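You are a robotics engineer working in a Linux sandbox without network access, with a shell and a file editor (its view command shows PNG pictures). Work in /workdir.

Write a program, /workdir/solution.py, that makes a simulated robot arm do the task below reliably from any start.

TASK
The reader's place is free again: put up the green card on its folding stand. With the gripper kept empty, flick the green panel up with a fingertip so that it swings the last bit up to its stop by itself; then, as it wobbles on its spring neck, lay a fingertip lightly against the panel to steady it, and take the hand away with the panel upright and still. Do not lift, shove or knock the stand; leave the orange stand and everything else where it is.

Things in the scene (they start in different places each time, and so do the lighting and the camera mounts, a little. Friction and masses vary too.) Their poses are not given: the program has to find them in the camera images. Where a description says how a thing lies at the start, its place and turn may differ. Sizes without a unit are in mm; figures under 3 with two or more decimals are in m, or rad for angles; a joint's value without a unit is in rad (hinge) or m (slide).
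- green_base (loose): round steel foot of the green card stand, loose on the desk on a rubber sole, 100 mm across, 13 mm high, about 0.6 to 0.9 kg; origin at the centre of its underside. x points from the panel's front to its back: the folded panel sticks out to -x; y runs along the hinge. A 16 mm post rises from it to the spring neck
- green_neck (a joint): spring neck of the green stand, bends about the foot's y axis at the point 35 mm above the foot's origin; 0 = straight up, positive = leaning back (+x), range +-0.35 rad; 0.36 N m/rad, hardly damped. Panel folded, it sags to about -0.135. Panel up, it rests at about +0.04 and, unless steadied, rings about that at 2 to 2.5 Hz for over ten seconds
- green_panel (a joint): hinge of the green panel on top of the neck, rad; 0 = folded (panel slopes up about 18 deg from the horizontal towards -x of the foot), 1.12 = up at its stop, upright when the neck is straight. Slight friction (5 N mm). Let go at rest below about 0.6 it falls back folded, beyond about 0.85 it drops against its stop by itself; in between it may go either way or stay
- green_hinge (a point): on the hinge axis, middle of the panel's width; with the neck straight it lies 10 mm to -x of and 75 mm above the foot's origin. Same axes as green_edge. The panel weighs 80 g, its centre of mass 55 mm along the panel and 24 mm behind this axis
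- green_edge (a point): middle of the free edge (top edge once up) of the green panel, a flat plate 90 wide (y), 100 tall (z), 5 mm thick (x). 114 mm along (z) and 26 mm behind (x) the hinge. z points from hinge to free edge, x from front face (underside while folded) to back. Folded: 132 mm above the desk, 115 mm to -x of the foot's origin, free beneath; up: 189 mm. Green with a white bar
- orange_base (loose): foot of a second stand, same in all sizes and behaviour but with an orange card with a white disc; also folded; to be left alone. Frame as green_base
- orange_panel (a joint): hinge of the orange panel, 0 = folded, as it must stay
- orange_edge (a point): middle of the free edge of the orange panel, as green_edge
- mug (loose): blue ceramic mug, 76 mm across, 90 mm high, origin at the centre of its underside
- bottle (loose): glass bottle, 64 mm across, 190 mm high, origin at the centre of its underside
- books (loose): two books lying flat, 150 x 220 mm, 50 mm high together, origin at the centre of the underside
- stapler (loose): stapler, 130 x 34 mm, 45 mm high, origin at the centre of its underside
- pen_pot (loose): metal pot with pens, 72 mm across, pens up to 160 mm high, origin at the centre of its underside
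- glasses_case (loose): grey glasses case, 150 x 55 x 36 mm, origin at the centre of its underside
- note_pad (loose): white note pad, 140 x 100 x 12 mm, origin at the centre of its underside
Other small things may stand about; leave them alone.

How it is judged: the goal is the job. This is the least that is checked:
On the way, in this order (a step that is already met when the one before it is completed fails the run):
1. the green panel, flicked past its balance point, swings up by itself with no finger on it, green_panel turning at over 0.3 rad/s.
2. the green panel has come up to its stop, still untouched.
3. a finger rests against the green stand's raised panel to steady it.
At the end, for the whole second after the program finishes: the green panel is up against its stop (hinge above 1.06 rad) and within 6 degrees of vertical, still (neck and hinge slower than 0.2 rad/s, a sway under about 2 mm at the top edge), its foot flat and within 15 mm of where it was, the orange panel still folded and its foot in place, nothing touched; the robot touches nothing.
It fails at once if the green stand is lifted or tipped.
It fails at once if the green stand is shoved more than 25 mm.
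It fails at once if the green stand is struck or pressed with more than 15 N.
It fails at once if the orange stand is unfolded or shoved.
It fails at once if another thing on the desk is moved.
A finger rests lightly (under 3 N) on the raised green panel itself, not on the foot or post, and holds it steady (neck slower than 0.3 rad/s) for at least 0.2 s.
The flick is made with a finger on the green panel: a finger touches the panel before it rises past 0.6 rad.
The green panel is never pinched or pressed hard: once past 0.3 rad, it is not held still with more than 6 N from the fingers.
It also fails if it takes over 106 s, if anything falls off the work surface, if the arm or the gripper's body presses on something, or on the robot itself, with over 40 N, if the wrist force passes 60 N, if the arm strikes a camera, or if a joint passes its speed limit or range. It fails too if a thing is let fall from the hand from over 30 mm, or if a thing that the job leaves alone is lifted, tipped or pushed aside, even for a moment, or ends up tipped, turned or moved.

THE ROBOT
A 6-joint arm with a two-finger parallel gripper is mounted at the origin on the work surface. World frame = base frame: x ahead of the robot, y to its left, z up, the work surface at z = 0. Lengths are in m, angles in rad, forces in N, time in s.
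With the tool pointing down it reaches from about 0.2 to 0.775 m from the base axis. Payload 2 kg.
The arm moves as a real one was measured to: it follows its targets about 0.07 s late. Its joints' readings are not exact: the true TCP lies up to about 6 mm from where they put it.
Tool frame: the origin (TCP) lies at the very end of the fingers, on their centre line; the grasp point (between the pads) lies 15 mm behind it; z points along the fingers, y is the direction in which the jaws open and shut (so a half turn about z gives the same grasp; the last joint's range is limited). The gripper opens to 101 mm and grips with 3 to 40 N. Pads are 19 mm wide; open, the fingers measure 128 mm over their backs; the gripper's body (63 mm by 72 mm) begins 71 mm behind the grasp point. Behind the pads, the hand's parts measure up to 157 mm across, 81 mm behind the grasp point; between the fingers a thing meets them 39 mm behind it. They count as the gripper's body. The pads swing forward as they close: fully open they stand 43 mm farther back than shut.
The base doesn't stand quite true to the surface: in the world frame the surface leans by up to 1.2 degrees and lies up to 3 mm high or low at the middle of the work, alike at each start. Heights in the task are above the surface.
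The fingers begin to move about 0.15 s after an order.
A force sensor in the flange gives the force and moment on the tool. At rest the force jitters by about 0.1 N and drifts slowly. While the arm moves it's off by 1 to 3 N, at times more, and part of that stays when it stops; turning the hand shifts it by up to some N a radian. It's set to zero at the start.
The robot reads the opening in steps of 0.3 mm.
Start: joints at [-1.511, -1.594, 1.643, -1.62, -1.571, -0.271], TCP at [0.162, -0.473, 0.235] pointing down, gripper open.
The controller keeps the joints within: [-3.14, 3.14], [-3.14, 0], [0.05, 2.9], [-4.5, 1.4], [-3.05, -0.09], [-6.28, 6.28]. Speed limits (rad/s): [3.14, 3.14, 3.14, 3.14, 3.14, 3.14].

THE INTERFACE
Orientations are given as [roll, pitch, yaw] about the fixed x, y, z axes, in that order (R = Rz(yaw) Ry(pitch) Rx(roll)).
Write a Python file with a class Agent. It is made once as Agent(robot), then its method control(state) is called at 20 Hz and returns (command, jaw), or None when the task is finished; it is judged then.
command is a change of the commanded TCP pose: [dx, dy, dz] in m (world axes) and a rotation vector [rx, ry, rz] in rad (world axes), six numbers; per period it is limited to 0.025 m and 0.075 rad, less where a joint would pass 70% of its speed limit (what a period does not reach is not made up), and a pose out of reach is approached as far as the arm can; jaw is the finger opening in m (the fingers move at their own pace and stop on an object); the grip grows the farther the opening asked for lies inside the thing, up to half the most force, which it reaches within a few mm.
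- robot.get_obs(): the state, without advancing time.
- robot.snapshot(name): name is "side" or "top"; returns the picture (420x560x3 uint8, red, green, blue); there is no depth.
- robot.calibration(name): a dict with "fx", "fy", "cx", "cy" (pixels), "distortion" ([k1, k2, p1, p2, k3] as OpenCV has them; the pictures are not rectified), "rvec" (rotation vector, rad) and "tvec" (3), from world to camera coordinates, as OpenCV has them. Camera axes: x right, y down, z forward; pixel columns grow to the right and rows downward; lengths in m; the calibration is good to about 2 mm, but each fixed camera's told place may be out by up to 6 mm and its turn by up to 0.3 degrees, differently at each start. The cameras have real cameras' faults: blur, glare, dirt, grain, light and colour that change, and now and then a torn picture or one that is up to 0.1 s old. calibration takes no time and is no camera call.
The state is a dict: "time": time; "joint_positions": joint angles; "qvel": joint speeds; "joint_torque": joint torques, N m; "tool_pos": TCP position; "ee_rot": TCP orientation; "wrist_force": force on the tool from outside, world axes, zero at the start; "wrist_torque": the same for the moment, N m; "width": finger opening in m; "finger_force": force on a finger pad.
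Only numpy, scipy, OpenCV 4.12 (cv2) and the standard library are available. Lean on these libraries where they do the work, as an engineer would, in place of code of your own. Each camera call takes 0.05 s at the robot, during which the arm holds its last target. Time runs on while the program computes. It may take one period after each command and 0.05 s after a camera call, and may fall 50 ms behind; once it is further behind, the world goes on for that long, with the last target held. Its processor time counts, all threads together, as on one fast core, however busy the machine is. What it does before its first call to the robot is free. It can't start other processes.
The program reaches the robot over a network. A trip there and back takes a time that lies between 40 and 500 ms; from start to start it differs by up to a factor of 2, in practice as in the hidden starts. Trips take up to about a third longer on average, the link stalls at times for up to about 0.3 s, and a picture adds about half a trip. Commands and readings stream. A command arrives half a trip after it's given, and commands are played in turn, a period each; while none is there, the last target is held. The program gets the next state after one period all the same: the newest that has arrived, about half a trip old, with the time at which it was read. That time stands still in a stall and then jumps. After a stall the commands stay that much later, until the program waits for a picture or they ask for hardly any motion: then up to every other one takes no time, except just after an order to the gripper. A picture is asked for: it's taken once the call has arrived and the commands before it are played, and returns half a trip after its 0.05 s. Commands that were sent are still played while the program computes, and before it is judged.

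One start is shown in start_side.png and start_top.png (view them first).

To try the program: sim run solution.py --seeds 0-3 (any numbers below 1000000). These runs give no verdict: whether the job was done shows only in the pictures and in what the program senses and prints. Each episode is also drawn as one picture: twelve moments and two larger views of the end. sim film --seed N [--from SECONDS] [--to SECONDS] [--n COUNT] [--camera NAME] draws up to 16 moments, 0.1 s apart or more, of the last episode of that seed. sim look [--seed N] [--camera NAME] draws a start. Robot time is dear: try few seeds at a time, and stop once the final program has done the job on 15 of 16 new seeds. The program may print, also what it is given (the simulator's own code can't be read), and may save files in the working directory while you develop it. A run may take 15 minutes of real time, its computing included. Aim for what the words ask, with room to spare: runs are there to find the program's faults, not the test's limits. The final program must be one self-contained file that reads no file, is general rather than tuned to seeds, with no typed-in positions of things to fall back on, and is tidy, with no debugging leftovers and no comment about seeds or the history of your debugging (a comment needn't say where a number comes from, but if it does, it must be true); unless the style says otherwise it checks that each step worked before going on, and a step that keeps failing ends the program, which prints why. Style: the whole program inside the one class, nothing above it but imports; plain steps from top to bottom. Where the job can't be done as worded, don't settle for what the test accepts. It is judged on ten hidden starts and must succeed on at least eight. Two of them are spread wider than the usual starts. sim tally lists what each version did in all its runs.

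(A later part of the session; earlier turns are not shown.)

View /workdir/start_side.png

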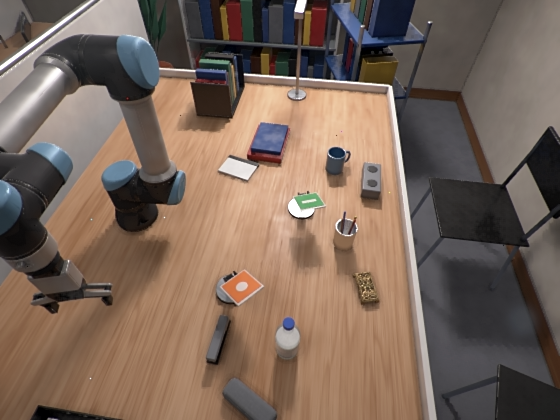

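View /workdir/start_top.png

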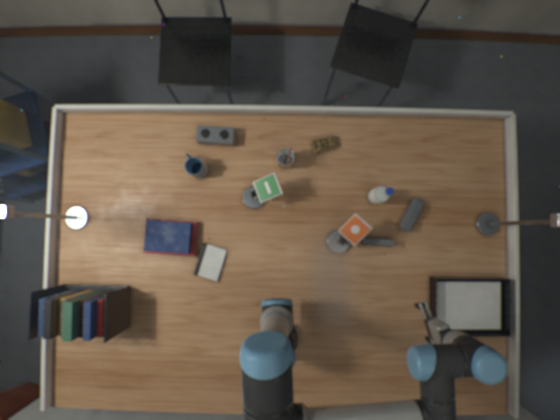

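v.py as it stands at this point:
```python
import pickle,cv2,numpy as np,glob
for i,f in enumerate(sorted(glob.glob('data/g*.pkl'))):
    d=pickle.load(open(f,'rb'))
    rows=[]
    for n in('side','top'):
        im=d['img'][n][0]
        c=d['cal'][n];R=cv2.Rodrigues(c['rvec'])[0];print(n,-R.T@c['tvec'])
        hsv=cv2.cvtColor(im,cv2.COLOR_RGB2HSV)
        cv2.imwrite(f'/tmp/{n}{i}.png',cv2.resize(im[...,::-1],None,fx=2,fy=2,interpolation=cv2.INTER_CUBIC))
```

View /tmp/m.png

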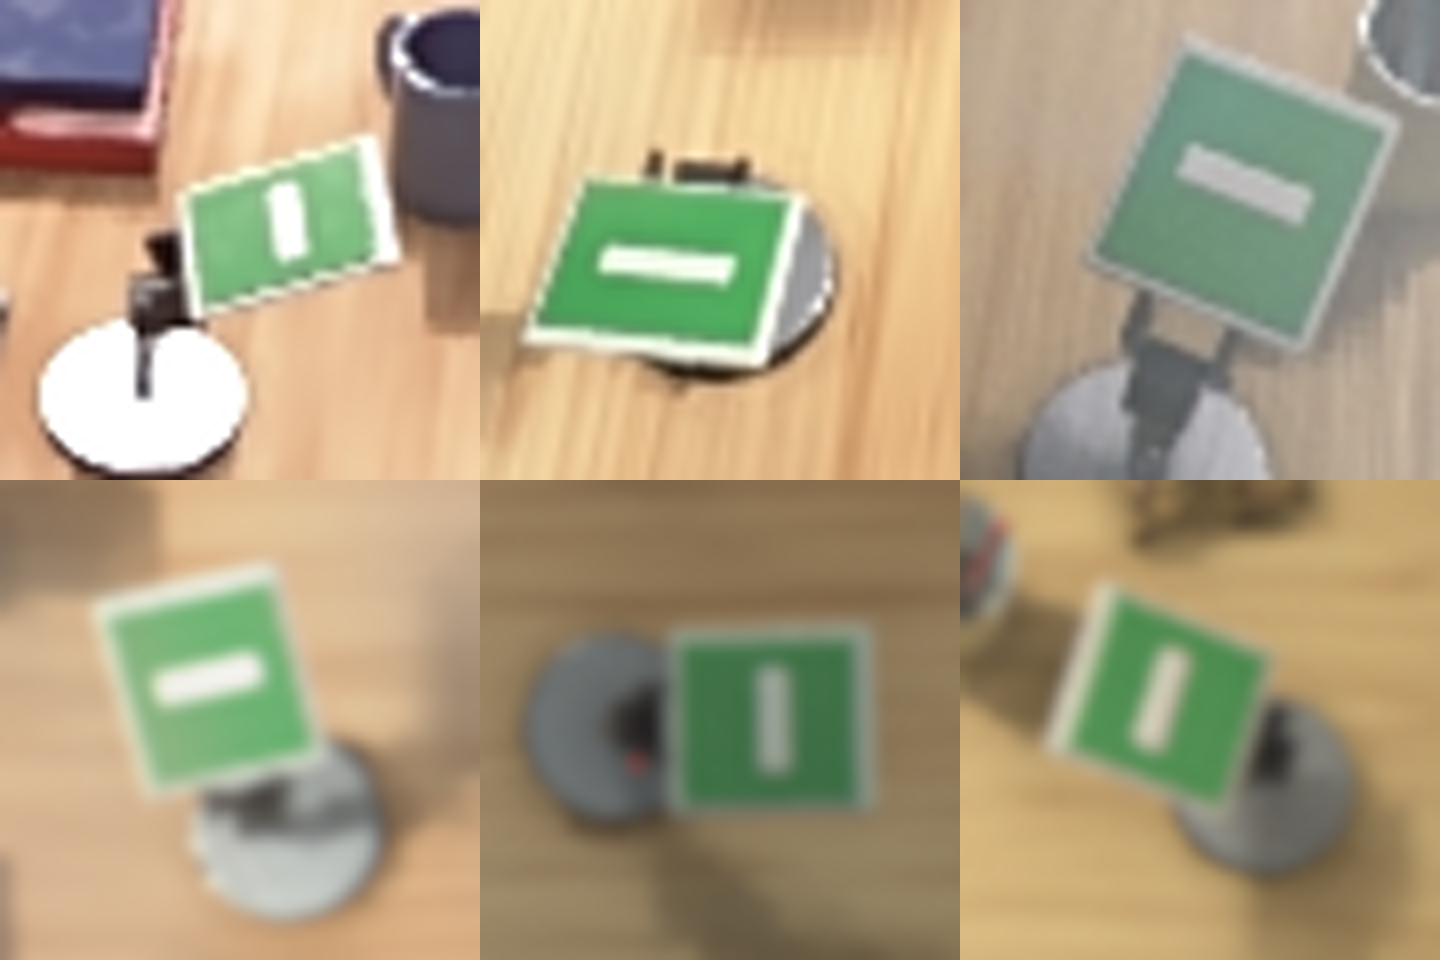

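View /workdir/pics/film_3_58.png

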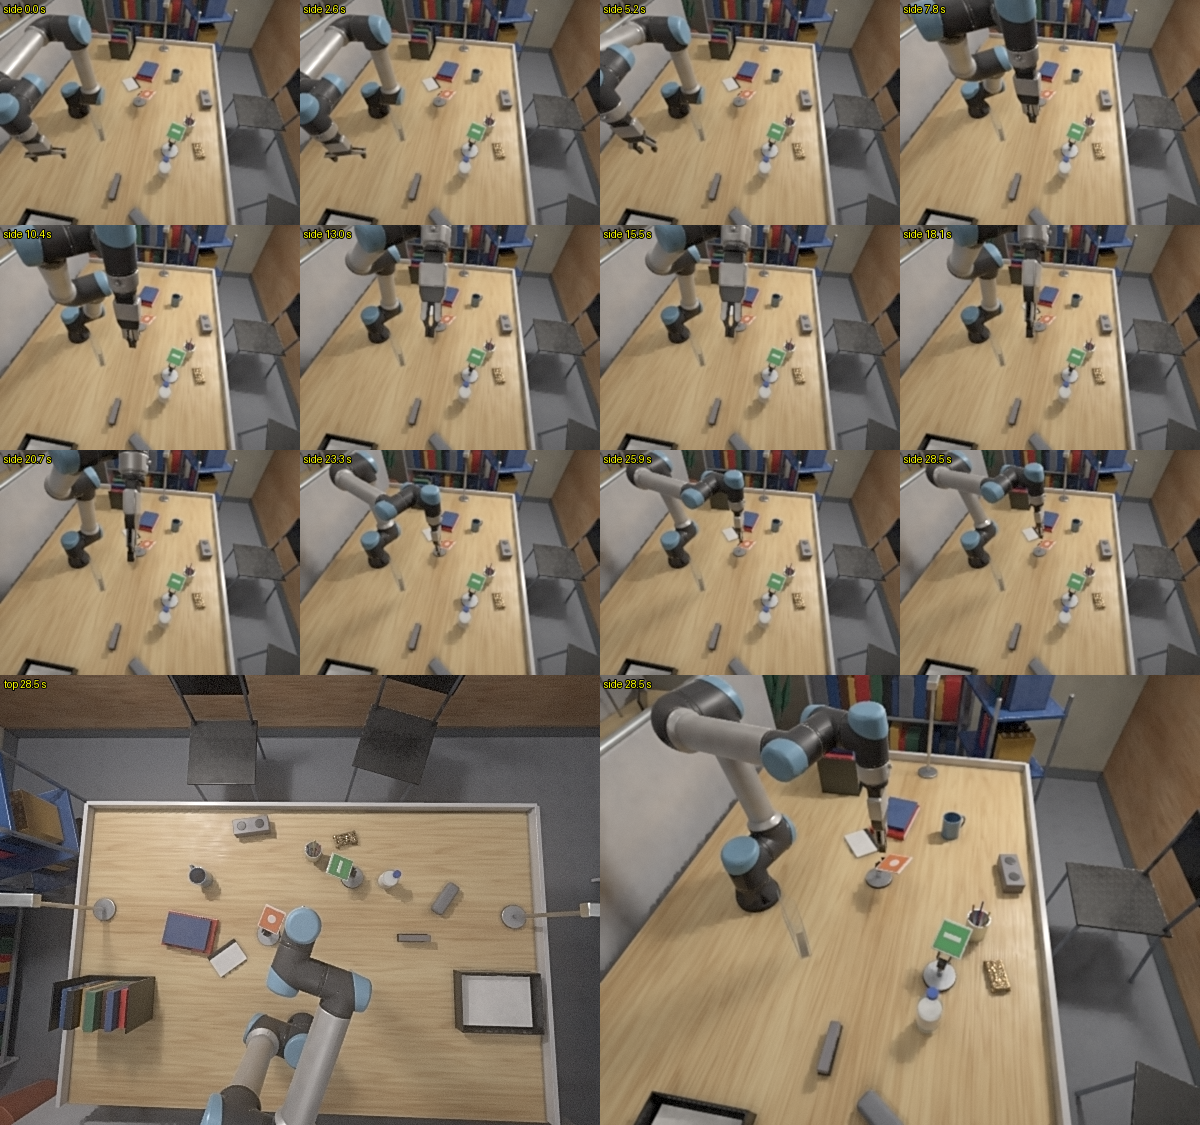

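```bash
cd /workdir; cat > fit0.py <<'E'
import pickle,cv2,numpy as np,glob
from scipy.optimize import least_squares
from scipy.special import ndtr
from scipy.spatial.transform import Rotation as Rot
def cam(c):
    K=np.array([[c['fx'],0,c['cx']],[0,c['fy'],c['cy']],[0,0,1]]);R=cv2.Rodrigues(c['rvec'])[0]
    px=np.mgrid[:420,:560][::-1].reshape(2,-1).T.astype(float)
    u=cv2.undistortPoints(px[:,None],K,c['distortion'])[:,0]
    return -R.T@c['tvec'],(np.c_[u,np.ones(len(u))]@R).reshape(420,560,3)
def uv(o,r,p):
    R=Rot.from_euler('yz',[-1.255,p[2]]).as_matrix();c=np.array([p[0],p[1],.120])
    oo=(o-c)@R;rr=r@R;t=-oo[0]/rr[...,0];return oo[1]+t*rr[...,1],oo[2]+t*rr[...,2]
ds=[pickle.load(open(f,'rb')) for f in sorted(glob.glob('data/g*.pkl'))]
rows=[]
for d,yaw in zip(ds,(np.pi+.2,np.pi/2,-1.9)):
    r_=[]
    for n in('side','top'):
        im=np.median(d['img'][n],0).astype(np.float32);o,r=cam(d['cal'][n])
        g=np.minimum(im[...,1]-im[...,0],im[...,1]-im[...,2]);g[:125]=0;g[:,:150]=0
        y,x=np.unravel_index(cv2.GaussianBlur(g,(0,0),5).argmax(),g.shape)
        c=o+r[y,x]*(.12-o[2])/r[y,x,2]
        I=im[y-30:y+30,x-30:x+30];rr=r[y-30:y+30,x-30:x+30]
        p=np.r_[c[:2],yaw,.041,.045,-.045,.027,.007,0,1.]
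        def res(p,m):
            u,v=uv(o,rr,p);su=p[9]*np.hypot(*np.gradient(u));sv=p[9]*np.hypot(*np.gradient(v))
            box=lambda w,a,b:(ndtr((u+w)/su)-ndtr((u-w)/su))*(ndtr((v-a)/sv)-ndtr((v-b)/sv))
            G=box(p[3],p[5],p[4])-box(p[6],p[8]-p[7],p[8]+p[7]);W=box(.045,-.05,.05)
            A=np.stack([G,W,np.ones_like(G)],-1)[m];return (A@np.linalg.lstsq(A,I[m],rcond=None)[0]-I[m]).ravel()
        for k in range(3):
            u,v=uv(o,rr,p);m=(abs(u)<.053)&(abs(v)<.058)
            p=least_squares(res,p,args=(m,),x_scale=[.001]*2+[.02]+[.001]*6+[.1],loss='soft_l1',f_scale=10).x
        print(n,p.round(4))
E
python3 fit0.py
cat > sim2d.py <<'E'
import numpy as np
# vectorised planar model: neck n, hinge q; finger = vertical/tilted rectangle
def rot(a,x,z): return x*np.cos(a)+z*np.sin(a), -x*np.sin(a)+z*np.cos(a)
def simulate(path,dx,dz,mu,ms,tilt=0.,T=None,dt=1e-4,Ia=5e-4,Ih=2e-5,rec=False):
    N=len(dx);m=.08*ms;Ic=m*.1**2/12+m*3e-4*0
    n=np.full(N,-.135)*ms;q=np.zeros(N);nd=np.zeros(N);qd=np.zeros(N)
    f=np.tile(path[0],(N,1)).T+np.array([dx,dz]);f1=f.copy();ts=np.arange(len(path))*.05
    T=T or ts[-1]+1;lastq=np.zeros(N);lastqd=np.zeros(N);tstop=np.full(N,np.inf);tlast=np.zeros(N);Fm=np.zeros(N);hi=np.zeros(N);nmax=n.copy();R=[];after=np.zeros(N,bool);qd_prev=0
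    ax=np.array([-np.sin(tilt),np.cos(tilt)]);nx=np.array([np.cos(tilt),np.sin(tilt)])
    for i in range(int(T/dt)):
        t=i*dt;tg=np.array([np.interp(t,ts,path[:,0])+dx,np.interp(t,ts,path[:,1])+dz])
        f1+=(tg-f1)*dt/.02;fv=(f1-f)/.02;f=f+fv*dt
        th=n+q-1.12;hx,hz=rot(n,-.01,.04);cx,cz=rot(th,.024,.055)
        Qn=-.36*n-2e-4*nd+m*9.81*(hx+cx);Qq=m*9.81*cx-.005*np.tanh(qd/.05)
        Qq+=np.where(q<0,-60*q-.15*qd,0)+np.where(q>1.12,np.minimum(-60*(q-1.12)-.15*qd,0),0)
        thd=nd+qd
        bx=-hx*nd**2-cx*thd**2;bz=-hz*nd**2-cz*thd**2
        Qn-=m*((hz+cz)*bx-(hx+cx)*bz);Qq-=m*(cz*bx-cx*bz)
        touch=np.zeros(N,bool)
        for kind in(0,1):
            if kind==0:
                px,pz=rot(th,.0235,.114);rx=hx+px-f[0];rz=hz+pz+.035-f[1]
                a=rx*nx[0]+rz*nx[1];b=rx*ax[0]+rz*ax[1];pen=.0095-a;ok=(pen>0)&(pen<.004)&(b>0);Nx,Nz=nx[0]+0*n,nx[1]+0*n
            else:
                px=f[0]+.0095*nx[0]-hx;pz=f[1]+.0095*nx[1]-hz-.035;a,b=rot(-th,px,pz);pen=a-.0235;ok=(pen>0)&(pen<.004)&(b<.1135);Nx,Nz=np.cos(th),-np.sin(th)
            vx=hz*nd+pz*thd-fv[0];vz=-hx*nd-px*thd-fv[1]
            Fn=np.where(ok,np.maximum(3000*pen-15*(vx*Nx+vz*Nz),0),0);Ft=-mu*Fn*np.tanh((-vx*Nz+vz*Nx)/.01)
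            Fx=Fn*Nx-Ft*Nz;Fz=Fn*Nz+Ft*Nx
            Qn+=(hz+pz)*Fx-(hx+px)*Fz;Qq+=pz*Fx-px*Fz;touch|=Fn>0;Fm=np.maximum(Fm,np.hypot(Fx,Fz))
            if kind==0: hi=np.where(Fn>0,np.maximum(hi,b),hi)
        M11=m*((hx+cx)**2+(hz+cz)**2)+Ic+Ia;M12=m*((hx+cx)*cx+(hz+cz)*cz)+Ic;M22=m*(cx*cx+cz*cz)+Ic+Ih;D=M11*M22-M12**2
        nd=nd+dt*(M22*Qn-M12*Qq)/D;qd=qd+dt*(M11*Qq-M12*Qn)/D;n=n+nd*dt;q=q+qd*dt
        pre=np.isinf(tstop);u=touch&pre;lastq[u]=q[u];lastqd[u]=qd[u];tlast[u]=t;after|=touch&~pre
        tstop[pre&(q>1.09)]=t;nmax=np.maximum(nmax,n)
        if rec and i%200==0:R.append((t,n[0],q[0],touch[0],f[0,0],f[1,0]))
    return dict(q=q,lastq=lastq,lastqd=lastqd,free=tstop-tlast,F=Fm,hi=hi,nmax=nmax,after=after,R=np.array(R))
def edge(n,q):
    h=rot(n,-.01,.04);p=rot(n+q-1.12,.0235,.114);return np.array([h[0]+p[0],h[1]+p[1]+.035])
if __name__=='__main__':
    for q in np.arange(0,1.13,.1):print(round(q,1),edge(-.135+.15*q,q).round(4),edge(0,q).round(4))
E
python3 sim2d.py
```

```text
side [ 0.524   0.2564  3.3674  0.0446  0.0246 -0.035   0.039   0.0189 -0.0104
  0.3096]
top [ 0.5319  0.2614  3.3473  0.0447  0.0248 -0.0375  0.0391  0.0184 -0.0112
  1.141 ]
side [ 4.51300e-01 -1.55700e-01  1.56960e+00 -2.06848e+01  6.47970e+00
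 -6.39000e-02  3.64000e-02 -1.53000e-02  3.59000e-02  4.61800e-01]
top [ 4.4340e-01 -1.2950e-01  1.6474e+00  3.8100e-02  2.2000e-02 -2.1400e-02
  3.8100e-02  2.2300e-02  3.0000e-04  4.6684e+00]
side [ 6.8360e-01 -1.6310e-01 -1.8988e+00  3.8800e-02  2.1700e-02 -2.6500e-02
  3.8700e-02  2.1700e-02 -2.6000e-03  6.8035e+00]
top [ 6.7410e-01 -1.6140e-01 -1.9715e+00  3.9300e-02  2.1500e-02 -2.2000e-02
  3.9300e-02  2.1900e-02 -2.0000e-04  4.4772e+00]
0.0 [-0.1164  0.131 ] [-0.1024  0.1458]
0.1 [-0.1085  0.1425] [-0.0948  0.1547]
0.2 [-0.0994  0.153 ] [-0.0865  0.1628]
0.3 [-0.0891  0.1625] [-0.0773  0.17  ]
0.4 [-0.0779  0.1707] [-0.0675  0.1762]
0.5 [-0.0658  0.1777] [-0.0571  0.1814]
0.6 [-0.053   0.1834] [-0.0463  0.1856]
0.7 [-0.0396  0.1876] [-0.035   0.1887]
0.8 [-0.0259  0.1902] [-0.0236  0.1906]
0.9 [-0.0119  0.1914] [-0.0119  0.1914]
1.0 [0.002 0.191] [-0.0003  0.191 ]
1.1 [0.0158 0.189 ] [0.0112 0.1894]
```

```bash
cd /workdir; python3 - <<'E'
s=open('fit0.py').read()
s=s.replace("""        for k in range(3):
            u,v=uv(o,rr,p);m=(abs(u)<.053)&(abs(v)<.058)
""","""        for k in range(2):
            u,v=uv(o,rr,p);m=(abs(u)<.053)&(abs(v)<.058)
            p[:3]=least_squares(lambda a:res(np.r_[a,p[3:]],m),p[:3],x_scale=[.001,.001,.02]).x
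        for k in range(2):
            u,v=uv(o,rr,p);m=(abs(u)<.053)&(abs(v)<.058)
""").replace("f_scale=10)","f_scale=10,bounds=(p-np.r_[.003,.003,.1,[.003]*6,.4],p+np.r_[.003,.003,.1,[.003]*6,.4]))").replace("ds=[","np.set_printoptions(suppress=True,linewidth=150)\nds=[")
s=s.replace("y,x=np.unravel_index(cv2.GaussianBlur(g,(0,0),5).argmax(),g.shape)","y,x=np.argwhere(g>.5*np.sort(g.ravel())[-50]).mean(0).round().astype(int)")
open('fit0.py','w').write(s)
E
python3 fit0.py
cat > design.py <<'E'
from sim2d import *
from scipy.interpolate import PchipInterpolator
import sys
from multiprocessing import Pool
def mk(way,steps):
    way=np.array(way);s=np.r_[0,np.cumsum(np.linalg.norm(np.diff(way,axis=0),axis=1))]
    u=np.r_[0,np.cumsum(steps)];u=u/u[-1]*s[-1]
    return np.c_[np.interp(u,s,way[:,0]),np.interp(u,s,way[:,1])]
def job(a):
    name,way,steps,tilt=a
    p=mk(way,steps);back=mk([way[-1],(way[-1][0]-.045,way[-1][1]+.0)],[1,2,2,1])[1:]
    p=np.vstack([p,back])
    DX=np.arange(-.015,.0151,.005);g=np.array(np.meshgrid(DX,[-.009,0,.009],[.3,1.],[.9,1.1],indexing='ij')).reshape(4,-1)
    r=simulate(p,*g,tilt=tilt)
    out=f'{name} vmax {np.linalg.norm(np.diff(p,axis=0),axis=1).max()*20:.2f}\n'
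    for i,d in enumerate(DX):
        k=slice(12*i,12*i+12);f=lambda n:f"{n} {r[n][k].min():.2f}..{r[n][k].max():.2f}"
        out+=f" dx {d*1e3:3.0f} up {(r['q'][k]>1.1).sum():2d} after {r['after'][k].sum()} "+' '.join(f(n) for n in('lastq','lastqd','free','nmax','F'))+f" hi {r['hi'][k].max():.3f}\n"
    return out
W=[(-.141,.112),(-.126,.115),(-.10,.136),(-.07,.157),(-.045,.167),(-.024,.171)]
if __name__=='__main__':
  jobs=[('slow',W,[1]*20,0),('med',W,[.5]+[1]*11+[.5],0),('fast',W,[.4,.6,.8,1,1,1,1,1,1,.6],0),('ramp',W,[.5,.5,.5,.5,.6,.7,.8,1,1.2,1.4,1.6,1.6,1],0)]
  with Pool(4) as P:print(*P.map(job,jobs))
E
python3 design.py
```

```text
side [ 0.5376  0.2654  3.3629  0.0401  0.0399 -0.0454  0.0256  0.0078  0.0012  0.3958]
top [ 0.5458  0.2665  3.3652  0.0404  0.0408 -0.0461  0.0262  0.0085  0.001   1.1128]
side [ 0.4546 -0.1636  1.5586  0.0405  0.0411 -0.046   0.0252  0.0077 -0.0005  0.5021]
top [ 0.4488 -0.1514  1.5641  0.0403  0.0417 -0.0465  0.0255  0.0075  0.0008  1.1978]
side [ 0.6854 -0.1386 -1.8728  0.0414  0.0396 -0.0487  0.0253  0.007   0.0003  0.5927]
top [ 0.6866 -0.144  -1.8611  0.0407  0.039  -0.049   0.0258  0.0082  0.001   1.0938]
slow vmax 0.30
 dx -15 up  8 after 0 lastq 0.00..0.76 lastqd 0.00..1.47 free 0.28..inf nmax -0.14..0.17 F 0.00..10.34 hi 0.028
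 dx -10 up 12 after 0 lastq 0.73..0.77 lastqd 0.11..2.27 free 0.19..0.26 nmax 0.14..0.17 F 1.71..15.16 hi 0.029
 dx  -5 up 12 after 0 lastq 0.76..0.83 lastqd 0.43..2.23 free 0.14..0.19 nmax 0.14..0.16 F 1.71..9.57 hi 0.030
 dx   0 up 12 after 0 lastq 0.77..0.88 lastqd 0.82..1.93 free 0.14..0.16 nmax 0.14..0.17 F 1.67..14.03 hi 0.034
 dx   5 up 12 after 0 lastq 0.77..0.91 lastqd 0.75..5.88 free 0.04..0.15 nmax 0.12..0.23 F 1.98..16.60 hi 0.037
 dx  10 up 12 after 0 lastq 0.78..0.96 lastqd 1.43..6.10 free 0.03..0.14 nmax 0.14..0.24 F 2.28..17.23 hi 0.041
 dx  15 up 12 after 0 lastq 0.78..1.00 lastqd 1.58..6.01 free 0.02..0.14 nmax 0.14..0.26 F 1.65..17.68 hi 0.045
 med vmax 0.30
 dx -15 up  8 after 0 lastq 0.00..0.93 lastqd -0.04..0.02 free 0.16..inf nmax -0.14..0.22 F 0.00..14.58 hi 0.027
 dx -10 up 12 after 0 lastq 0.64..0.87 lastqd -0.06..0.44 free 0.15..0.27 nmax 0.15..0.19 F 2.78..17.26 hi 0.029
 dx  -5 up 12 after 0 lastq 0.65..0.82 lastqd -0.07..1.36 free 0.14..0.16 nmax 0.16..0.18 F 2.72..14.69 hi 0.031
 dx   0 up 12 after 0 lastq 0.69..0.81 lastqd -0.06..6.56 free 0.05..0.17 nmax 0.16..0.20 F 2.75..16.92 hi 0.033
 dx   5 up 12 after 0 lastq 0.75..0.82 lastqd -0.07..7.30 free 0.04..0.17 nmax 0.15..0.20 F 3.17..17.23 hi 0.037
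 dx  10 up 12 after 0 lastq 0.76..0.86 lastqd 3.28..7.54 free 0.03..0.09 nmax 0.16..0.21 F 2.96..17.98 hi 0.040
 dx  15 up 12 after 0 lastq 0.76..0.90 lastqd 3.19..7.94 free 0.03..0.09 nmax 0.16..0.23 F 1.45..18.23 hi 0.044
 fast vmax 0.32
 dx -15 up  8 after 0 lastq 0.00..0.88 lastqd 0.00..8.94 free 0.18..inf nmax -0.14..0.24 F 0.00..17.13 hi 0.028
 dx -10 up 12 after 0 lastq 0.67..0.96 lastqd 0.00..8.82 free 0.15..0.20 nmax 0.12..0.23 F 3.66..18.52 hi 0.029
 dx  -5 up 12 after 0 lastq 0.79..0.84 lastqd 1.76..6.55 free 0.16..0.17 nmax 0.12..0.23 F 3.30..17.13 hi 0.031
 dx   0 up 12 after 0 lastq 0.81..0.91 lastqd 1.00..6.69 free 0.03..0.15 nmax 0.12..0.30 F 2.88..17.14 hi 0.033
 dx   5 up 10 after 2 lastq 0.81..1.01 lastqd 0.35..6.82 free 0.01..0.13 nmax 0.12..0.33 F 3.10..17.20 hi 0.036
 dx  10 up  9 after 2 lastq 0.80..1.03 lastqd -0.00..6.94 free 0.01..0.12 nmax 0.12..0.33 F 2.78..17.78 hi 0.039
 dx  15 up  9 after 3 lastq 0.78..1.04 lastqd -0.01..6.83 free 0.01..0.13 nmax 0.12..0.34 F 1.60..18.07 hi 0.043
 ramp vmax 0.36
 dx -15 up  8 after 0 lastq 0.00..0.82 lastqd 0.00..9.22 free 0.09..inf nmax -0.14..0.25 F 0.00..14.89 hi 0.028
 dx -10 up 12 after 0 lastq 0.53..0.89 lastqd 0.81..9.24 free 0.15..0.20 nmax 0.12..0.27 F 1.80..15.45 hi 0.029
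 dx  -5 up 12 after 0 lastq 0.70..0.78 lastqd 2.10..8.01 free 0.17..0.17 nmax 0.12..0.25 F 1.56..10.06 hi 0.031
 dx   0 up 12 after 0 lastq 0.75..0.84 lastqd 1.34..6.12 free 0.14..0.15 nmax 0.10..0.23 F 1.48..12.94 hi 0.033
 dx   5 up 11 after 1 lastq 0.73..0.99 lastqd 1.22..6.21 free 0.02..0.14 nmax 0.10..0.31 F 1.79..16.40 hi 0.037
 dx  10 up 10 after 2 lastq 0.72..1.01 lastqd 1.75..6.95 free 0.01..0.10 nmax 0.12..0.32 F 1.92..17.11 hi 0.040
 dx  15 up 10 after 2 lastq 0.75..1.02 lastqd 3.02..7.34 free 0.01..0.08 nmax 0.13..0.32 F 1.45..17.39 hi 0.044
```

```bash
cd /workdir; for s in $(seq 62 160); do p=$(sim look --seed $s --camera top | awk '{print $2}'); mv $p looks/top_$s.png; done;  for s in $(seq 2 61); do p=$(sim look --seed $s --camera side | awk '{print $2}'); mv $p looks/side_$s.png; done
cat > stats.py <<'E'
import pickle,cv2,numpy as np
exec(open('fit0.py').read().split('np.set_print')[0])
d=pickle.load(open('data/g0_902.pkl','rb'));o,r=cam(d['cal']['top']);c=d['cal']['top']
K=np.array([[c['fx'],0,c['cx']],[0,c['fy'],c['cy']],[0,0,1]])
tiles=[];S=[]
for s in range(2,161):
    im=cv2.imread(f'looks/top_{s}.png')[...,::-1].astype(np.float32)
    g=np.minimum(im[...,1]-im[...,0],im[...,1]-im[...,2]);g[:125]=0;g[:,:150]=0
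    y,x=np.argwhere(g>.5*np.sort(g.ravel())[-50]).mean(0).round().astype(int)
    c0=o+r[y,x]*(.12-o[2])/r[y,x,2];I=im[y-25:y+25,x-25:x+25];rr=r[y-25:y+25,x-25:x+25]
    def res(p,m):
        u,v=uv(o,rr,p);su=1.1*np.hypot(*np.gradient(u));sv=1.1*np.hypot(*np.gradient(v))
        box=lambda w,a,b:(ndtr((u+w)/su)-ndtr((u-w)/su))*(ndtr((v-a)/sv)-ndtr((v-b)/sv))
        G=box(.041,-.046,.04)-box(.026,-.007,.008);W=box(.045,-.05,.05)
        A=np.stack([G,W,np.ones_like(G)],-1)[m];return (A@np.linalg.lstsq(A,I[m],rcond=None)[0]-I[m]).ravel()
    m=np.hypot(*np.mgrid[-25:25,-25:25])<16
    y0=min(np.arange(0,np.pi,.2),key=lambda a:(res(np.r_[c0[:2],a],m)**2).sum())
    p=least_squares(res,np.r_[c0[:2],y0],args=(m,),x_scale=[.001,.001,.02]).x
    def sat(a):
        P=np.array([[p[0]+k*np.cos(a)-l*np.sin(a),p[1]+k*np.sin(a)+l*np.cos(a),z] for k,l,z in[(.06,0,.08),(.068,0,.05),(.09,0,.013),(.09,.02,.013),(.09,-.02,.013)]])
        u=cv2.projectPoints(P,c['rvec'],c['tvec'],K,c['distortion'])[0][:,0].round().astype(int);v=im[u[:,1],u[:,0]];return ((v[:,0]-v[:,2])/v.sum(1)).mean()
    if sat(p[2])>sat(p[2]+np.pi):p[2]+=np.pi
    a=p[2];ex=np.array([np.cos(a),np.sin(a)]);ey=np.array([-ex[1],ex[0]]);E=p[:2]-.048*ex
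    gx,gy=np.meshgrid(np.arange(-.15,.05,.002),np.arange(-.1,.1,.002))
    P=np.c_[E+gx.reshape(-1,1)*ex+gy.reshape(-1,1)*ey,np.full(gx.size,.13)]
    u=cv2.projectPoints(P,c['rvec'],c['tvec'],K,c['distortion'])[0].reshape(100,100,2).astype(np.float32)
    t=cv2.remap(im,u,None,cv2.INTER_CUBIC);t=(t*200/np.percentile(t,90)).clip(0,255).astype(np.uint8)[...,::-1].copy()
    cv2.putText(t,str(s),(0,12),0,.4,(255,0,0));cv2.rectangle(t,(57,44),(67,56),(0,0,255));tiles.append(t)
    F=p[:2]+.068*ex;S.append((s,*F,np.hypot(*F),np.hypot(*E),-ex@E/np.hypot(*E)))
S=np.array(S);np.set_printoptions(precision=3,suppress=True);print(S.min(0),S.max(0));print(S[np.argsort(-S[:,4])][:20]);print(S[np.argsort(S[:,4])][:6])
tiles.append(tiles[0]*0);cv2.imwrite('/tmp/m.png',np.vstack([np.hstack(tiles[i*16:i*16+16]) for i in range(10)]))
ims=[cv2.imread(f'looks/side_{i}.png')[120:340,190:390] for i in range(2,58)]
cv2.imwrite('/tmp/m1.png',np.vstack([np.hstack(ims[i*8:i*8+8]) for i in range(7)]))
E
python3 stats.py
```

View /tmp/m.png

View /tmp/m1.png

```text
[ 2.     0.39  -0.445  0.419  0.423 -1.   ] [160.      0.693   0.366   0.744   0.731   1.   ]
[[  5.      0.576  -0.215   0.615   0.731   0.997]
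 [ 27.      0.611  -0.079   0.616   0.73    0.981]
 [ 10.      0.682   0.299   0.744   0.729  -0.052]
 [ 71.      0.589   0.175   0.614   0.721   0.934]
 [ 40.      0.56   -0.232   0.607   0.717   0.963]
 [ 94.      0.638  -0.093   0.645   0.717   0.67 ]
 [156.      0.551  -0.282   0.619   0.715   0.853]
 [142.      0.608  -0.271   0.665   0.714   0.489]
 [135.      0.624   0.289   0.688   0.714   0.299]
 [110.      0.547  -0.24    0.598   0.714   1.   ]
 [ 73.      0.546  -0.289   0.618   0.714   0.85 ]
 [  9.      0.62   -0.074   0.625   0.707   0.751]
 [ 15.      0.659   0.207   0.691   0.706   0.214]
 [155.      0.55    0.199   0.585   0.701   0.997]
 [ 84.      0.639   0.147   0.656   0.7     0.45 ]
 [ 58.      0.64   -0.235   0.682   0.697   0.213]
 [ 25.      0.629   0.084   0.635   0.695   0.577]
 [ 99.      0.603  -0.111   0.613   0.693   0.734]
 [ 42.      0.625   0.061   0.628   0.692   0.607]
 [ 41.      0.666   0.064   0.669   0.688   0.25 ]]
[[ 11.      0.409   0.09    0.419   0.423   0.172]
 [145.      0.442   0.097   0.453   0.43   -0.065]
 [ 59.      0.479  -0.225   0.529   0.431  -0.805]
 [ 67.      0.478  -0.286   0.557   0.441  -1.   ]
 [ 77.      0.563  -0.112   0.574   0.46   -0.981]
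 [127.      0.515   0.148   0.536   0.46   -0.576]]
```

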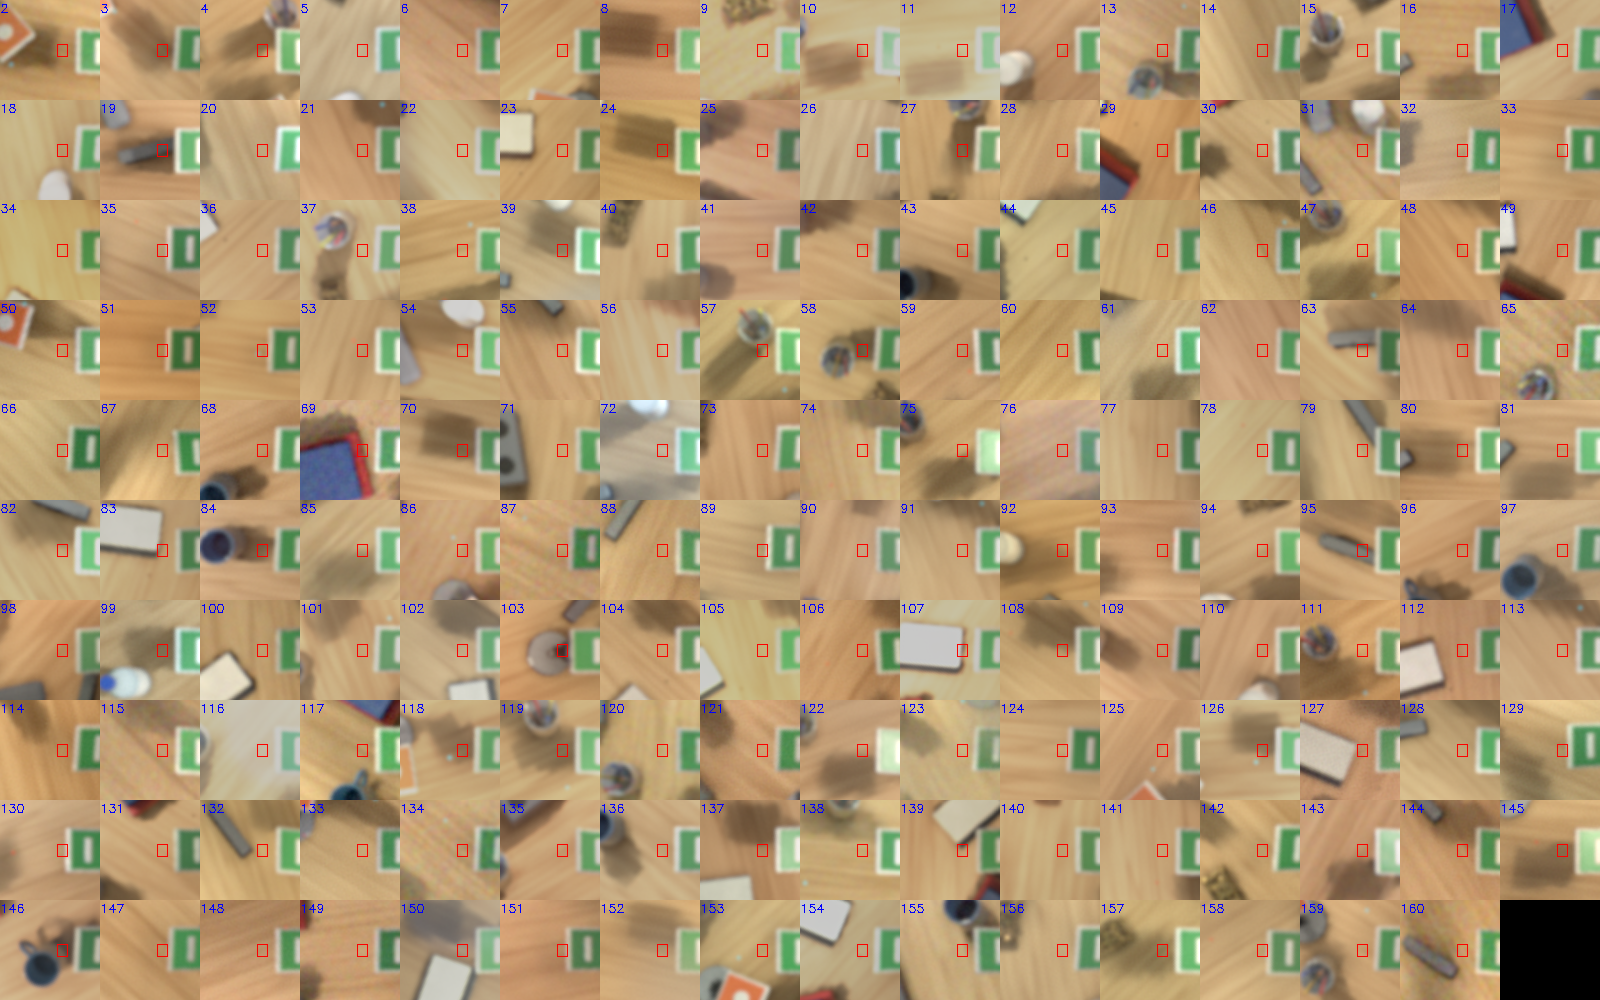

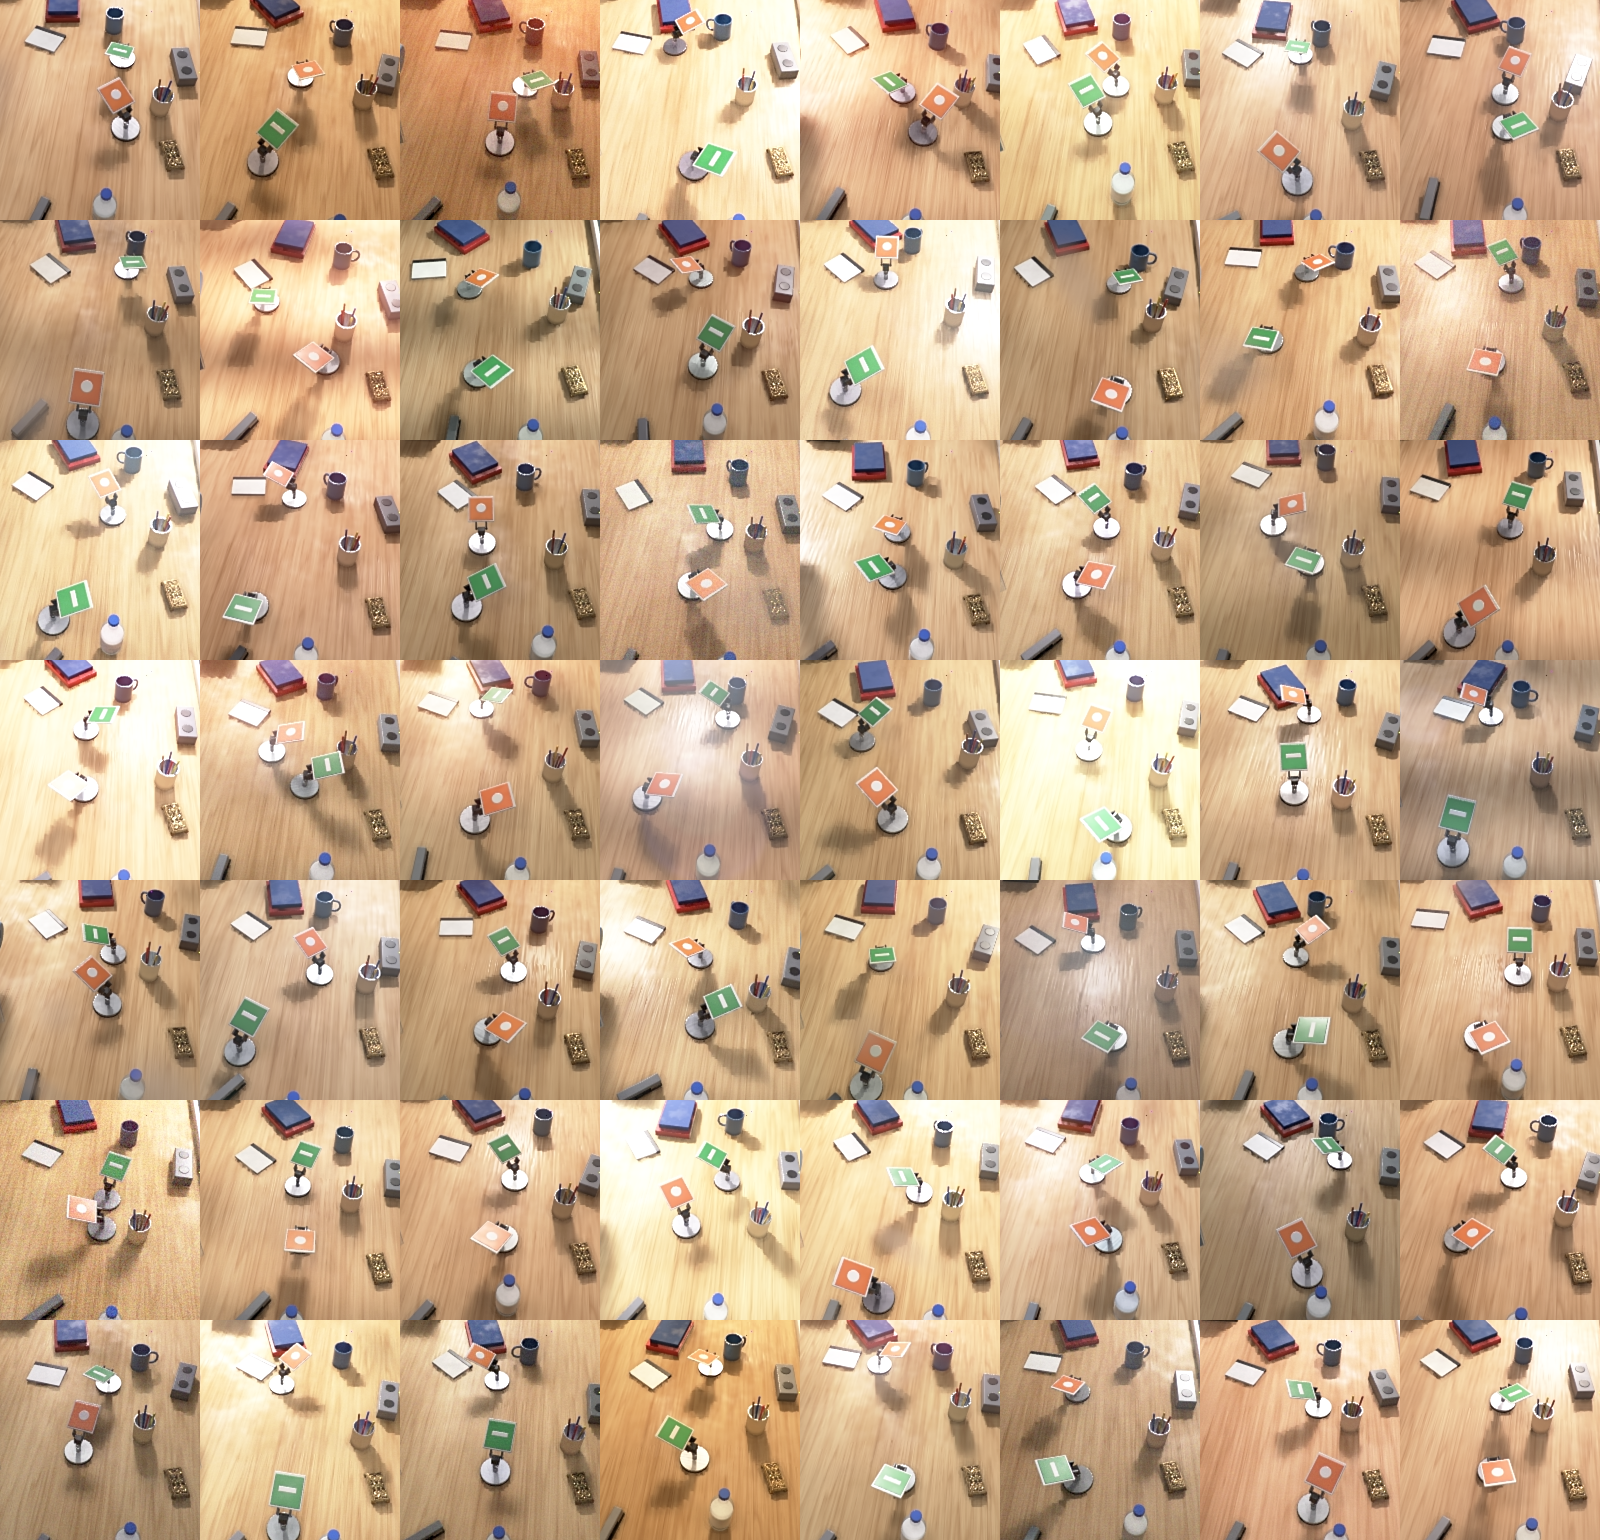

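```bash
cd /workdir; python3 - <<'E'
s=open('sim2d.py').read()
s=s.replace("Ft=-mu*Fn*np.tanh((-vx*Nz+vz*Nx)/.01)","vt=-vx*Nz+vz*Nx;sp[kind]=np.clip(sp[kind]-3000*vt*dt,-mu*Fn,mu*Fn);Ft=np.clip(sp[kind]-8*vt,-mu*Fn,mu*Fn)")
s=s.replace("qd_prev=0","sp=[0,0];Ff=0").replace("Fm=np.maximum(Fm,np.hypot(Fx,Fz))","Ff=Ff+(np.hypot(Fx,Fz)*2-Ff)*dt/.02;Fm=np.maximum(Fm,Ff)").replace("3000*pen-15*","3000*pen-12*").replace("pen<.004","pen<.008").replace("dt=1e-4","dt=2e-4")
s=s.replace("(b>0);","(b>0)&(b>pen);")
open('sim2d.py','w').write(s)
E
cat > design.py <<'E'
from sim2d import *
import sys
from multiprocessing import Pool
def way(tilt,xe,h0=.022,h1=.020,gap=.017,beta=None):
    ax=np.array([-np.sin(tilt),np.cos(tilt)]);nx=np.array([np.cos(tilt),np.sin(tilt)])
    beta=np.radians(45)-.8*tilt if beta is None else beta
    d=np.array([np.cos(beta),np.sin(beta)])
    a=np.linspace(np.arctan2(-.1164,.096),np.arcsin(xe/.157),30);r=np.interp(np.arange(30),[0,12,29],[.151,.157,.157])
    E=np.c_[r*np.sin(a),.035+r*np.cos(a)];h=np.linspace(h0,h1,30)
    P=E-.0095*nx-h[:,None]*ax
    return np.vstack([P[0]-d*gap/(d@nx),P])
def mk(way,v0,v1):
    s=np.r_[0,np.cumsum(np.linalg.norm(np.diff(way,axis=0),axis=1))]
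    u=[0]
    while u[-1]<s[-1]:u.append(u[-1]+.05*np.interp(u[-1],[.03,.08],[v0,v1]))
    u=np.array(u);u=u/u[-1]*s[-1]
    return np.c_[np.interp(u,s,way[:,0]),np.interp(u,s,way[:,1])]
def job(a):
    tilt,xe,v0,v1=a;tilt=np.radians(tilt)
    p=mk(way(tilt,xe),v0,v1);p=np.vstack([p,p[-1]+np.outer([0,-.006,-.018,-.032,-.042,-.046],[1,0])])
    DX=np.arange(-.015,.0151,.005);g=np.array(np.meshgrid(DX,[-.007,0,.007],[.5,1.,1.6],[.9,1.1],[3e-4,6e-4],indexing='ij')).reshape(5,-1)
    r=simulate(p,*g[:4],tilt=tilt,Ia=g[4])
    out=f'{a} start {p[0].round(3)} n {len(p)}\n'
    for i,d in enumerate(DX):
        k=slice(36*i,36*i+36);up=r['q'][k]>1.1;f=lambda n:f"{n} "+'/'.join('%.2f'%x for x in np.percentile(r[n][k][up],[0,50,100])) if up.any() else ''
        out+=f" dx {d*1e3:3.0f} up {up.sum():2d} after {r['after'][k].sum()} "+' '.join(f(n) for n in('lastq','lastqd','free','nmax'))+f" F {r['F'][k].max():.1f} hi {r['hi'][k].max():.3f}\n"
    return out
if __name__=='__main__':
  jobs=eval(sys.argv[1])
  with Pool(4) as P:print(*P.map(job,jobs),sep='')
E
python3 design.py "[(t,-.02,v0,v1) for t in (0,20) for v0,v1 in ((.05,.05),(.1,.15),(.1,.2),(.12,.27))]"
```

```text
(0, -0.02, 0.05, 0.05) start [-0.143  0.092] n 65
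 dx -15 up  8 after 2 lastq 0.79/0.94/1.09 lastqd -10.96/-5.41/1.94 free 0.00/0.16/0.22 nmax 0.39/0.40/0.40 F 14.5 hi 0.025
 dx -10 up 20 after 2 lastq 0.34/0.36/1.09 lastqd -10.96/5.98/7.77 free 0.00/0.13/0.22 nmax 0.15/0.23/0.40 F 8.0 hi 0.026
 dx  -5 up 36 after 0 lastq 0.75/0.78/1.01 lastqd -8.99/0.31/0.77 free 0.17/0.35/0.90 nmax 0.12/0.18/0.35 F 4.8 hi 0.027
 dx   0 up 36 after 0 lastq 0.77/0.82/0.83 lastqd -0.01/0.35/0.69 free 0.23/0.25/0.42 nmax 0.12/0.15/0.20 F 3.3 hi 0.029
 dx   5 up 36 after 0 lastq 0.80/0.83/0.84 lastqd 0.22/0.49/0.75 free 0.22/0.23/0.24 nmax 0.11/0.14/0.16 F 1.2 hi 0.034
 dx  10 up 36 after 0 lastq 0.82/0.83/0.84 lastqd 0.41/0.44/0.52 free 0.23/0.23/0.23 nmax 0.12/0.14/0.16 F 2.2 hi 0.040
 dx  15 up 36 after 0 lastq 0.81/0.83/0.84 lastqd 0.26/0.40/0.60 free 0.23/0.23/0.24 nmax 0.12/0.14/0.16 F 2.7 hi 0.045
(0, -0.02, 0.1, 0.15) start [-0.143  0.092] n 30
 dx -15 up 18 after 8 lastq 0.11/0.65/1.09 lastqd -4.02/1.03/11.91 free 0.00/0.20/0.91 nmax 0.15/0.25/0.41 F 14.1 hi 0.025
 dx -10 up 36 after 11 lastq 0.38/0.75/1.09 lastqd -4.02/4.29/12.43 free 0.00/0.21/0.39 nmax 0.12/0.24/0.41 F 8.0 hi 0.026
 dx  -5 up 36 after 12 lastq 0.73/0.78/1.09 lastqd -0.23/2.94/7.33 free 0.00/0.21/0.25 nmax 0.09/0.20/0.37 F 4.8 hi 0.027
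 dx   0 up 36 after 0 lastq 0.72/0.82/1.01 lastqd -0.31/0.18/2.40 free 0.14/0.17/0.29 nmax 0.11/0.16/0.22 F 3.5 hi 0.028
 dx   5 up 36 after 0 lastq 0.76/0.81/0.85 lastqd 0.26/1.25/2.29 free 0.12/0.14/0.15 nmax 0.11/0.14/0.18 F 1.3 hi 0.034
 dx  10 up 36 after 0 lastq 0.80/0.82/0.84 lastqd 1.18/1.41/1.65 free 0.13/0.14/0.14 nmax 0.13/0.15/0.17 F 2.0 hi 0.040
 dx  15 up 36 after 0 lastq 0.80/0.84/0.86 lastqd 1.36/1.72/1.92 free 0.14/0.14/0.15 nmax 0.12/0.15/0.17 F 2.6 hi 0.045
(0, -0.02, 0.1, 0.2) start [-0.143  0.092] n 27
 dx -15 up 24 after 8 lastq 0.09/0.63/0.92 lastqd -0.89/2.07/9.31 free 0.07/0.18/0.57 nmax 0.13/0.25/0.41 F 14.1 hi 0.024
 dx -10 up 36 after 11 lastq 0.08/0.65/0.97 lastqd -1.17/3.08/16.64 free 0.02/0.16/0.46 nmax 0.13/0.25/0.42 F 7.9 hi 0.026
 dx  -5 up 36 after 12 lastq 0.67/0.81/1.09 lastqd -0.69/2.22/12.04 free 0.00/0.16/0.21 nmax 0.12/0.21/0.38 F 4.8 hi 0.027
 dx   0 up 36 after 0 lastq 0.71/0.82/1.04 lastqd -0.19/0.70/3.94 free 0.02/0.15/0.23 nmax 0.12/0.16/0.28 F 3.5 hi 0.028
 dx   5 up 36 after 0 lastq 0.76/0.81/0.90 lastqd 0.48/1.14/1.97 free 0.11/0.12/0.14 nmax 0.10/0.14/0.17 F 1.1 hi 0.034
 dx  10 up 36 after 0 lastq 0.81/0.83/0.85 lastqd 1.29/1.66/2.01 free 0.12/0.12/0.12 nmax 0.11/0.14/0.17 F 2.1 hi 0.040
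 dx  15 up 36 after 0 lastq 0.79/0.82/0.85 lastqd 1.21/1.41/1.89 free 0.11/0.11/0.12 nmax 0.12/0.14/0.16 F 2.7 hi 0.045
(0, -0.02, 0.12, 0.27) start [-0.143  0.092] n 23
 dx -15 up 18 after 8 lastq 0.07/0.72/0.90 lastqd -0.16/4.15/9.36 free 0.07/0.20/0.23 nmax 0.15/0.25/0.41 F 13.9 hi 0.025
 dx -10 up 35 after 12 lastq 0.06/0.69/0.97 lastqd -0.15/6.43/11.80 free 0.05/0.14/0.27 nmax 0.15/0.26/0.43 F 7.9 hi 0.026
 dx  -5 up 36 after 12 lastq 0.10/0.78/0.95 lastqd -0.32/2.66/16.27 free 0.02/0.13/0.17 nmax 0.11/0.22/0.39 F 4.8 hi 0.027
 dx   0 up 36 after 0 lastq 0.71/0.83/1.01 lastqd -0.10/2.26/8.83 free 0.02/0.13/0.14 nmax 0.10/0.18/0.24 F 3.5 hi 0.028
 dx   5 up 36 after 0 lastq 0.77/0.85/0.89 lastqd 0.86/2.04/4.01 free 0.09/0.11/0.13 nmax 0.11/0.15/0.22 F 1.5 hi 0.034
 dx  10 up 36 after 0 lastq 0.80/0.82/0.85 lastqd 1.84/2.48/3.12 free 0.08/0.09/0.10 nmax 0.13/0.16/0.18 F 2.0 hi 0.040
 dx  15 up 36 after 0 lastq 0.79/0.83/0.87 lastqd 1.96/2.45/2.87 free 0.09/0.09/0.10 nmax 0.13/0.16/0.18 F 2.7 hi 0.045
(20, -0.02, 0.05, 0.05) start [-0.133  0.099] n 62
 dx -15 up  0 after 0     F 1.8 hi 0.025
 dx -10 up  6 after 0 lastq 0.76/0.77/0.78 lastqd 0.13/0.32/0.75 free 0.61/0.83/1.01 nmax 0.15/0.16/0.16 F 1.6 hi 0.026
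 dx  -5 up 30 after 0 lastq 0.75/0.79/0.81 lastqd 0.14/0.50/0.87 free 0.23/0.31/1.08 nmax 0.11/0.15/0.16 F 1.4 hi 0.027
 dx   0 up 36 after 0 lastq 0.79/0.82/0.84 lastqd 0.27/0.59/0.94 free 0.21/0.22/0.27 nmax 0.11/0.14/0.16 F 1.0 hi 0.028
 dx   5 up 36 after 0 lastq 0.79/0.82/0.83 lastqd 0.34/0.58/0.92 free 0.19/0.21/0.24 nmax 0.12/0.14/0.16 F 2.0 hi 0.031
 dx  10 up 36 after 0 lastq 0.81/0.83/0.83 lastqd 0.51/0.58/0.72 free 0.20/0.21/0.22 nmax 0.12/0.14/0.16 F 2.0 hi 0.035
 dx  15 up 36 after 0 lastq 0.81/0.82/0.84 lastqd 0.40/0.66/0.74 free 0.19/0.21/0.22 nmax 0.11/0.14/0.16 F 1.9 hi 0.039
(20, -0.02, 0.1, 0.15) start [-0.133  0.099] n 29
 dx -15 up 14 after 0 lastq 0.61/0.69/0.72 lastqd 0.04/1.65/2.56 free 0.37/0.52/0.93 nmax 0.12/0.16/0.18 F 1.9 hi 0.025
 dx -10 up 34 after 0 lastq 0.63/0.72/0.77 lastqd 0.04/1.42/2.65 free 0.22/0.34/1.10 nmax 0.11/0.15/0.18 F 1.7 hi 0.026
 dx  -5 up 36 after 0 lastq 0.67/0.75/0.82 lastqd 0.06/1.44/2.65 free 0.16/0.22/0.36 nmax 0.10/0.14/0.18 F 1.5 hi 0.027
 dx   0 up 36 after 0 lastq 0.72/0.80/0.84 lastqd 0.56/1.63/2.69 free 0.11/0.14/0.18 nmax 0.12/0.15/0.18 F 1.2 hi 0.028
 dx   5 up 36 after 0 lastq 0.76/0.79/0.84 lastqd 1.10/1.75/2.46 free 0.10/0.13/0.15 nmax 0.12/0.14/0.18 F 1.7 hi 0.031
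 dx  10 up 36 after 0 lastq 0.78/0.79/0.83 lastqd 1.46/1.74/2.14 free 0.10/0.13/0.14 nmax 0.12/0.15/0.18 F 2.0 hi 0.035
 dx  15 up 36 after 0 lastq 0.78/0.79/0.81 lastqd 1.68/2.09/2.32 free 0.11/0.12/0.15 nmax 0.13/0.15/0.18 F 2.0 hi 0.039
(20, -0.02, 0.1, 0.2) start [-0.133  0.099] n 26
 dx -15 up 29 after 0 lastq 0.57/0.63/0.79 lastqd -1.34/0.91/3.46 free 0.19/0.39/0.89 nmax 0.10/0.16/0.20 F 2.0 hi 0.024
 dx -10 up 36 after 0 lastq 0.61/0.67/0.78 lastqd -0.11/1.65/3.54 free 0.18/0.25/0.57 nmax 0.10/0.15/0.19 F 1.7 hi 0.026
 dx  -5 up 36 after 0 lastq 0.65/0.73/0.77 lastqd -0.07/1.81/3.54 free 0.14/0.19/0.26 nmax 0.11/0.14/0.19 F 1.5 hi 0.027
 dx   0 up 36 after 0 lastq 0.70/0.78/0.82 lastqd -0.01/2.09/3.43 free 0.09/0.13/0.19 nmax 0.10/0.14/0.19 F 1.2 hi 0.028
 dx   5 up 36 after 0 lastq 0.76/0.80/0.85 lastqd 1.23/2.08/3.16 free 0.08/0.11/0.13 nmax 0.11/0.15/0.19 F 1.6 hi 0.031
 dx  10 up 36 after 0 lastq 0.79/0.80/0.82 lastqd 1.78/2.28/2.58 free 0.09/0.10/0.12 nmax 0.12/0.15/0.18 F 2.0 hi 0.035
 dx  15 up 36 after 0 lastq 0.77/0.80/0.82 lastqd 1.67/2.16/2.85 free 0.09/0.10/0.12 nmax 0.12/0.15/0.18 F 2.0 hi 0.039
(20, -0.02, 0.12, 0.27) start [-0.133  0.099] n 22
 dx -15 up 36 after 0 lastq 0.56/0.73/0.85 lastqd -0.23/1.22/5.85 free 0.15/0.21/0.37 nmax 0.11/0.15/0.21 F 2.0 hi 0.024
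 dx -10 up 36 after 0 lastq 0.59/0.72/0.88 lastqd -0.24/1.29/4.42 free 0.14/0.18/0.27 nmax 0.10/0.15/0.20 F 1.8 hi 0.026
 dx  -5 up 36 after 0 lastq 0.64/0.72/0.89 lastqd -0.14/1.67/3.30 free 0.12/0.16/0.20 nmax 0.10/0.15/0.19 F 1.8 hi 0.027
 dx   0 up 36 after 0 lastq 0.69/0.77/0.90 lastqd -0.01/2.00/2.92 free 0.10/0.12/0.15 nmax 0.11/0.15/0.20 F 1.4 hi 0.028
 dx   5 up 36 after 0 lastq 0.78/0.81/0.87 lastqd 1.35/2.98/3.63 free 0.07/0.09/0.10 nmax 0.13/0.16/0.21 F 1.3 hi 0.031
 dx  10 up 36 after 0 lastq 0.79/0.81/0.83 lastqd 2.58/3.40/3.89 free 0.06/0.08/0.09 nmax 0.14/0.17/0.20 F 2.0 hi 0.035
 dx  15 up 36 after 0 lastq 0.78/0.82/0.84 lastqd 2.77/3.22/4.32 free 0.06/0.07/0.09 nmax 0.15/0.17/0.19 F 2.2 hi 0.039
```

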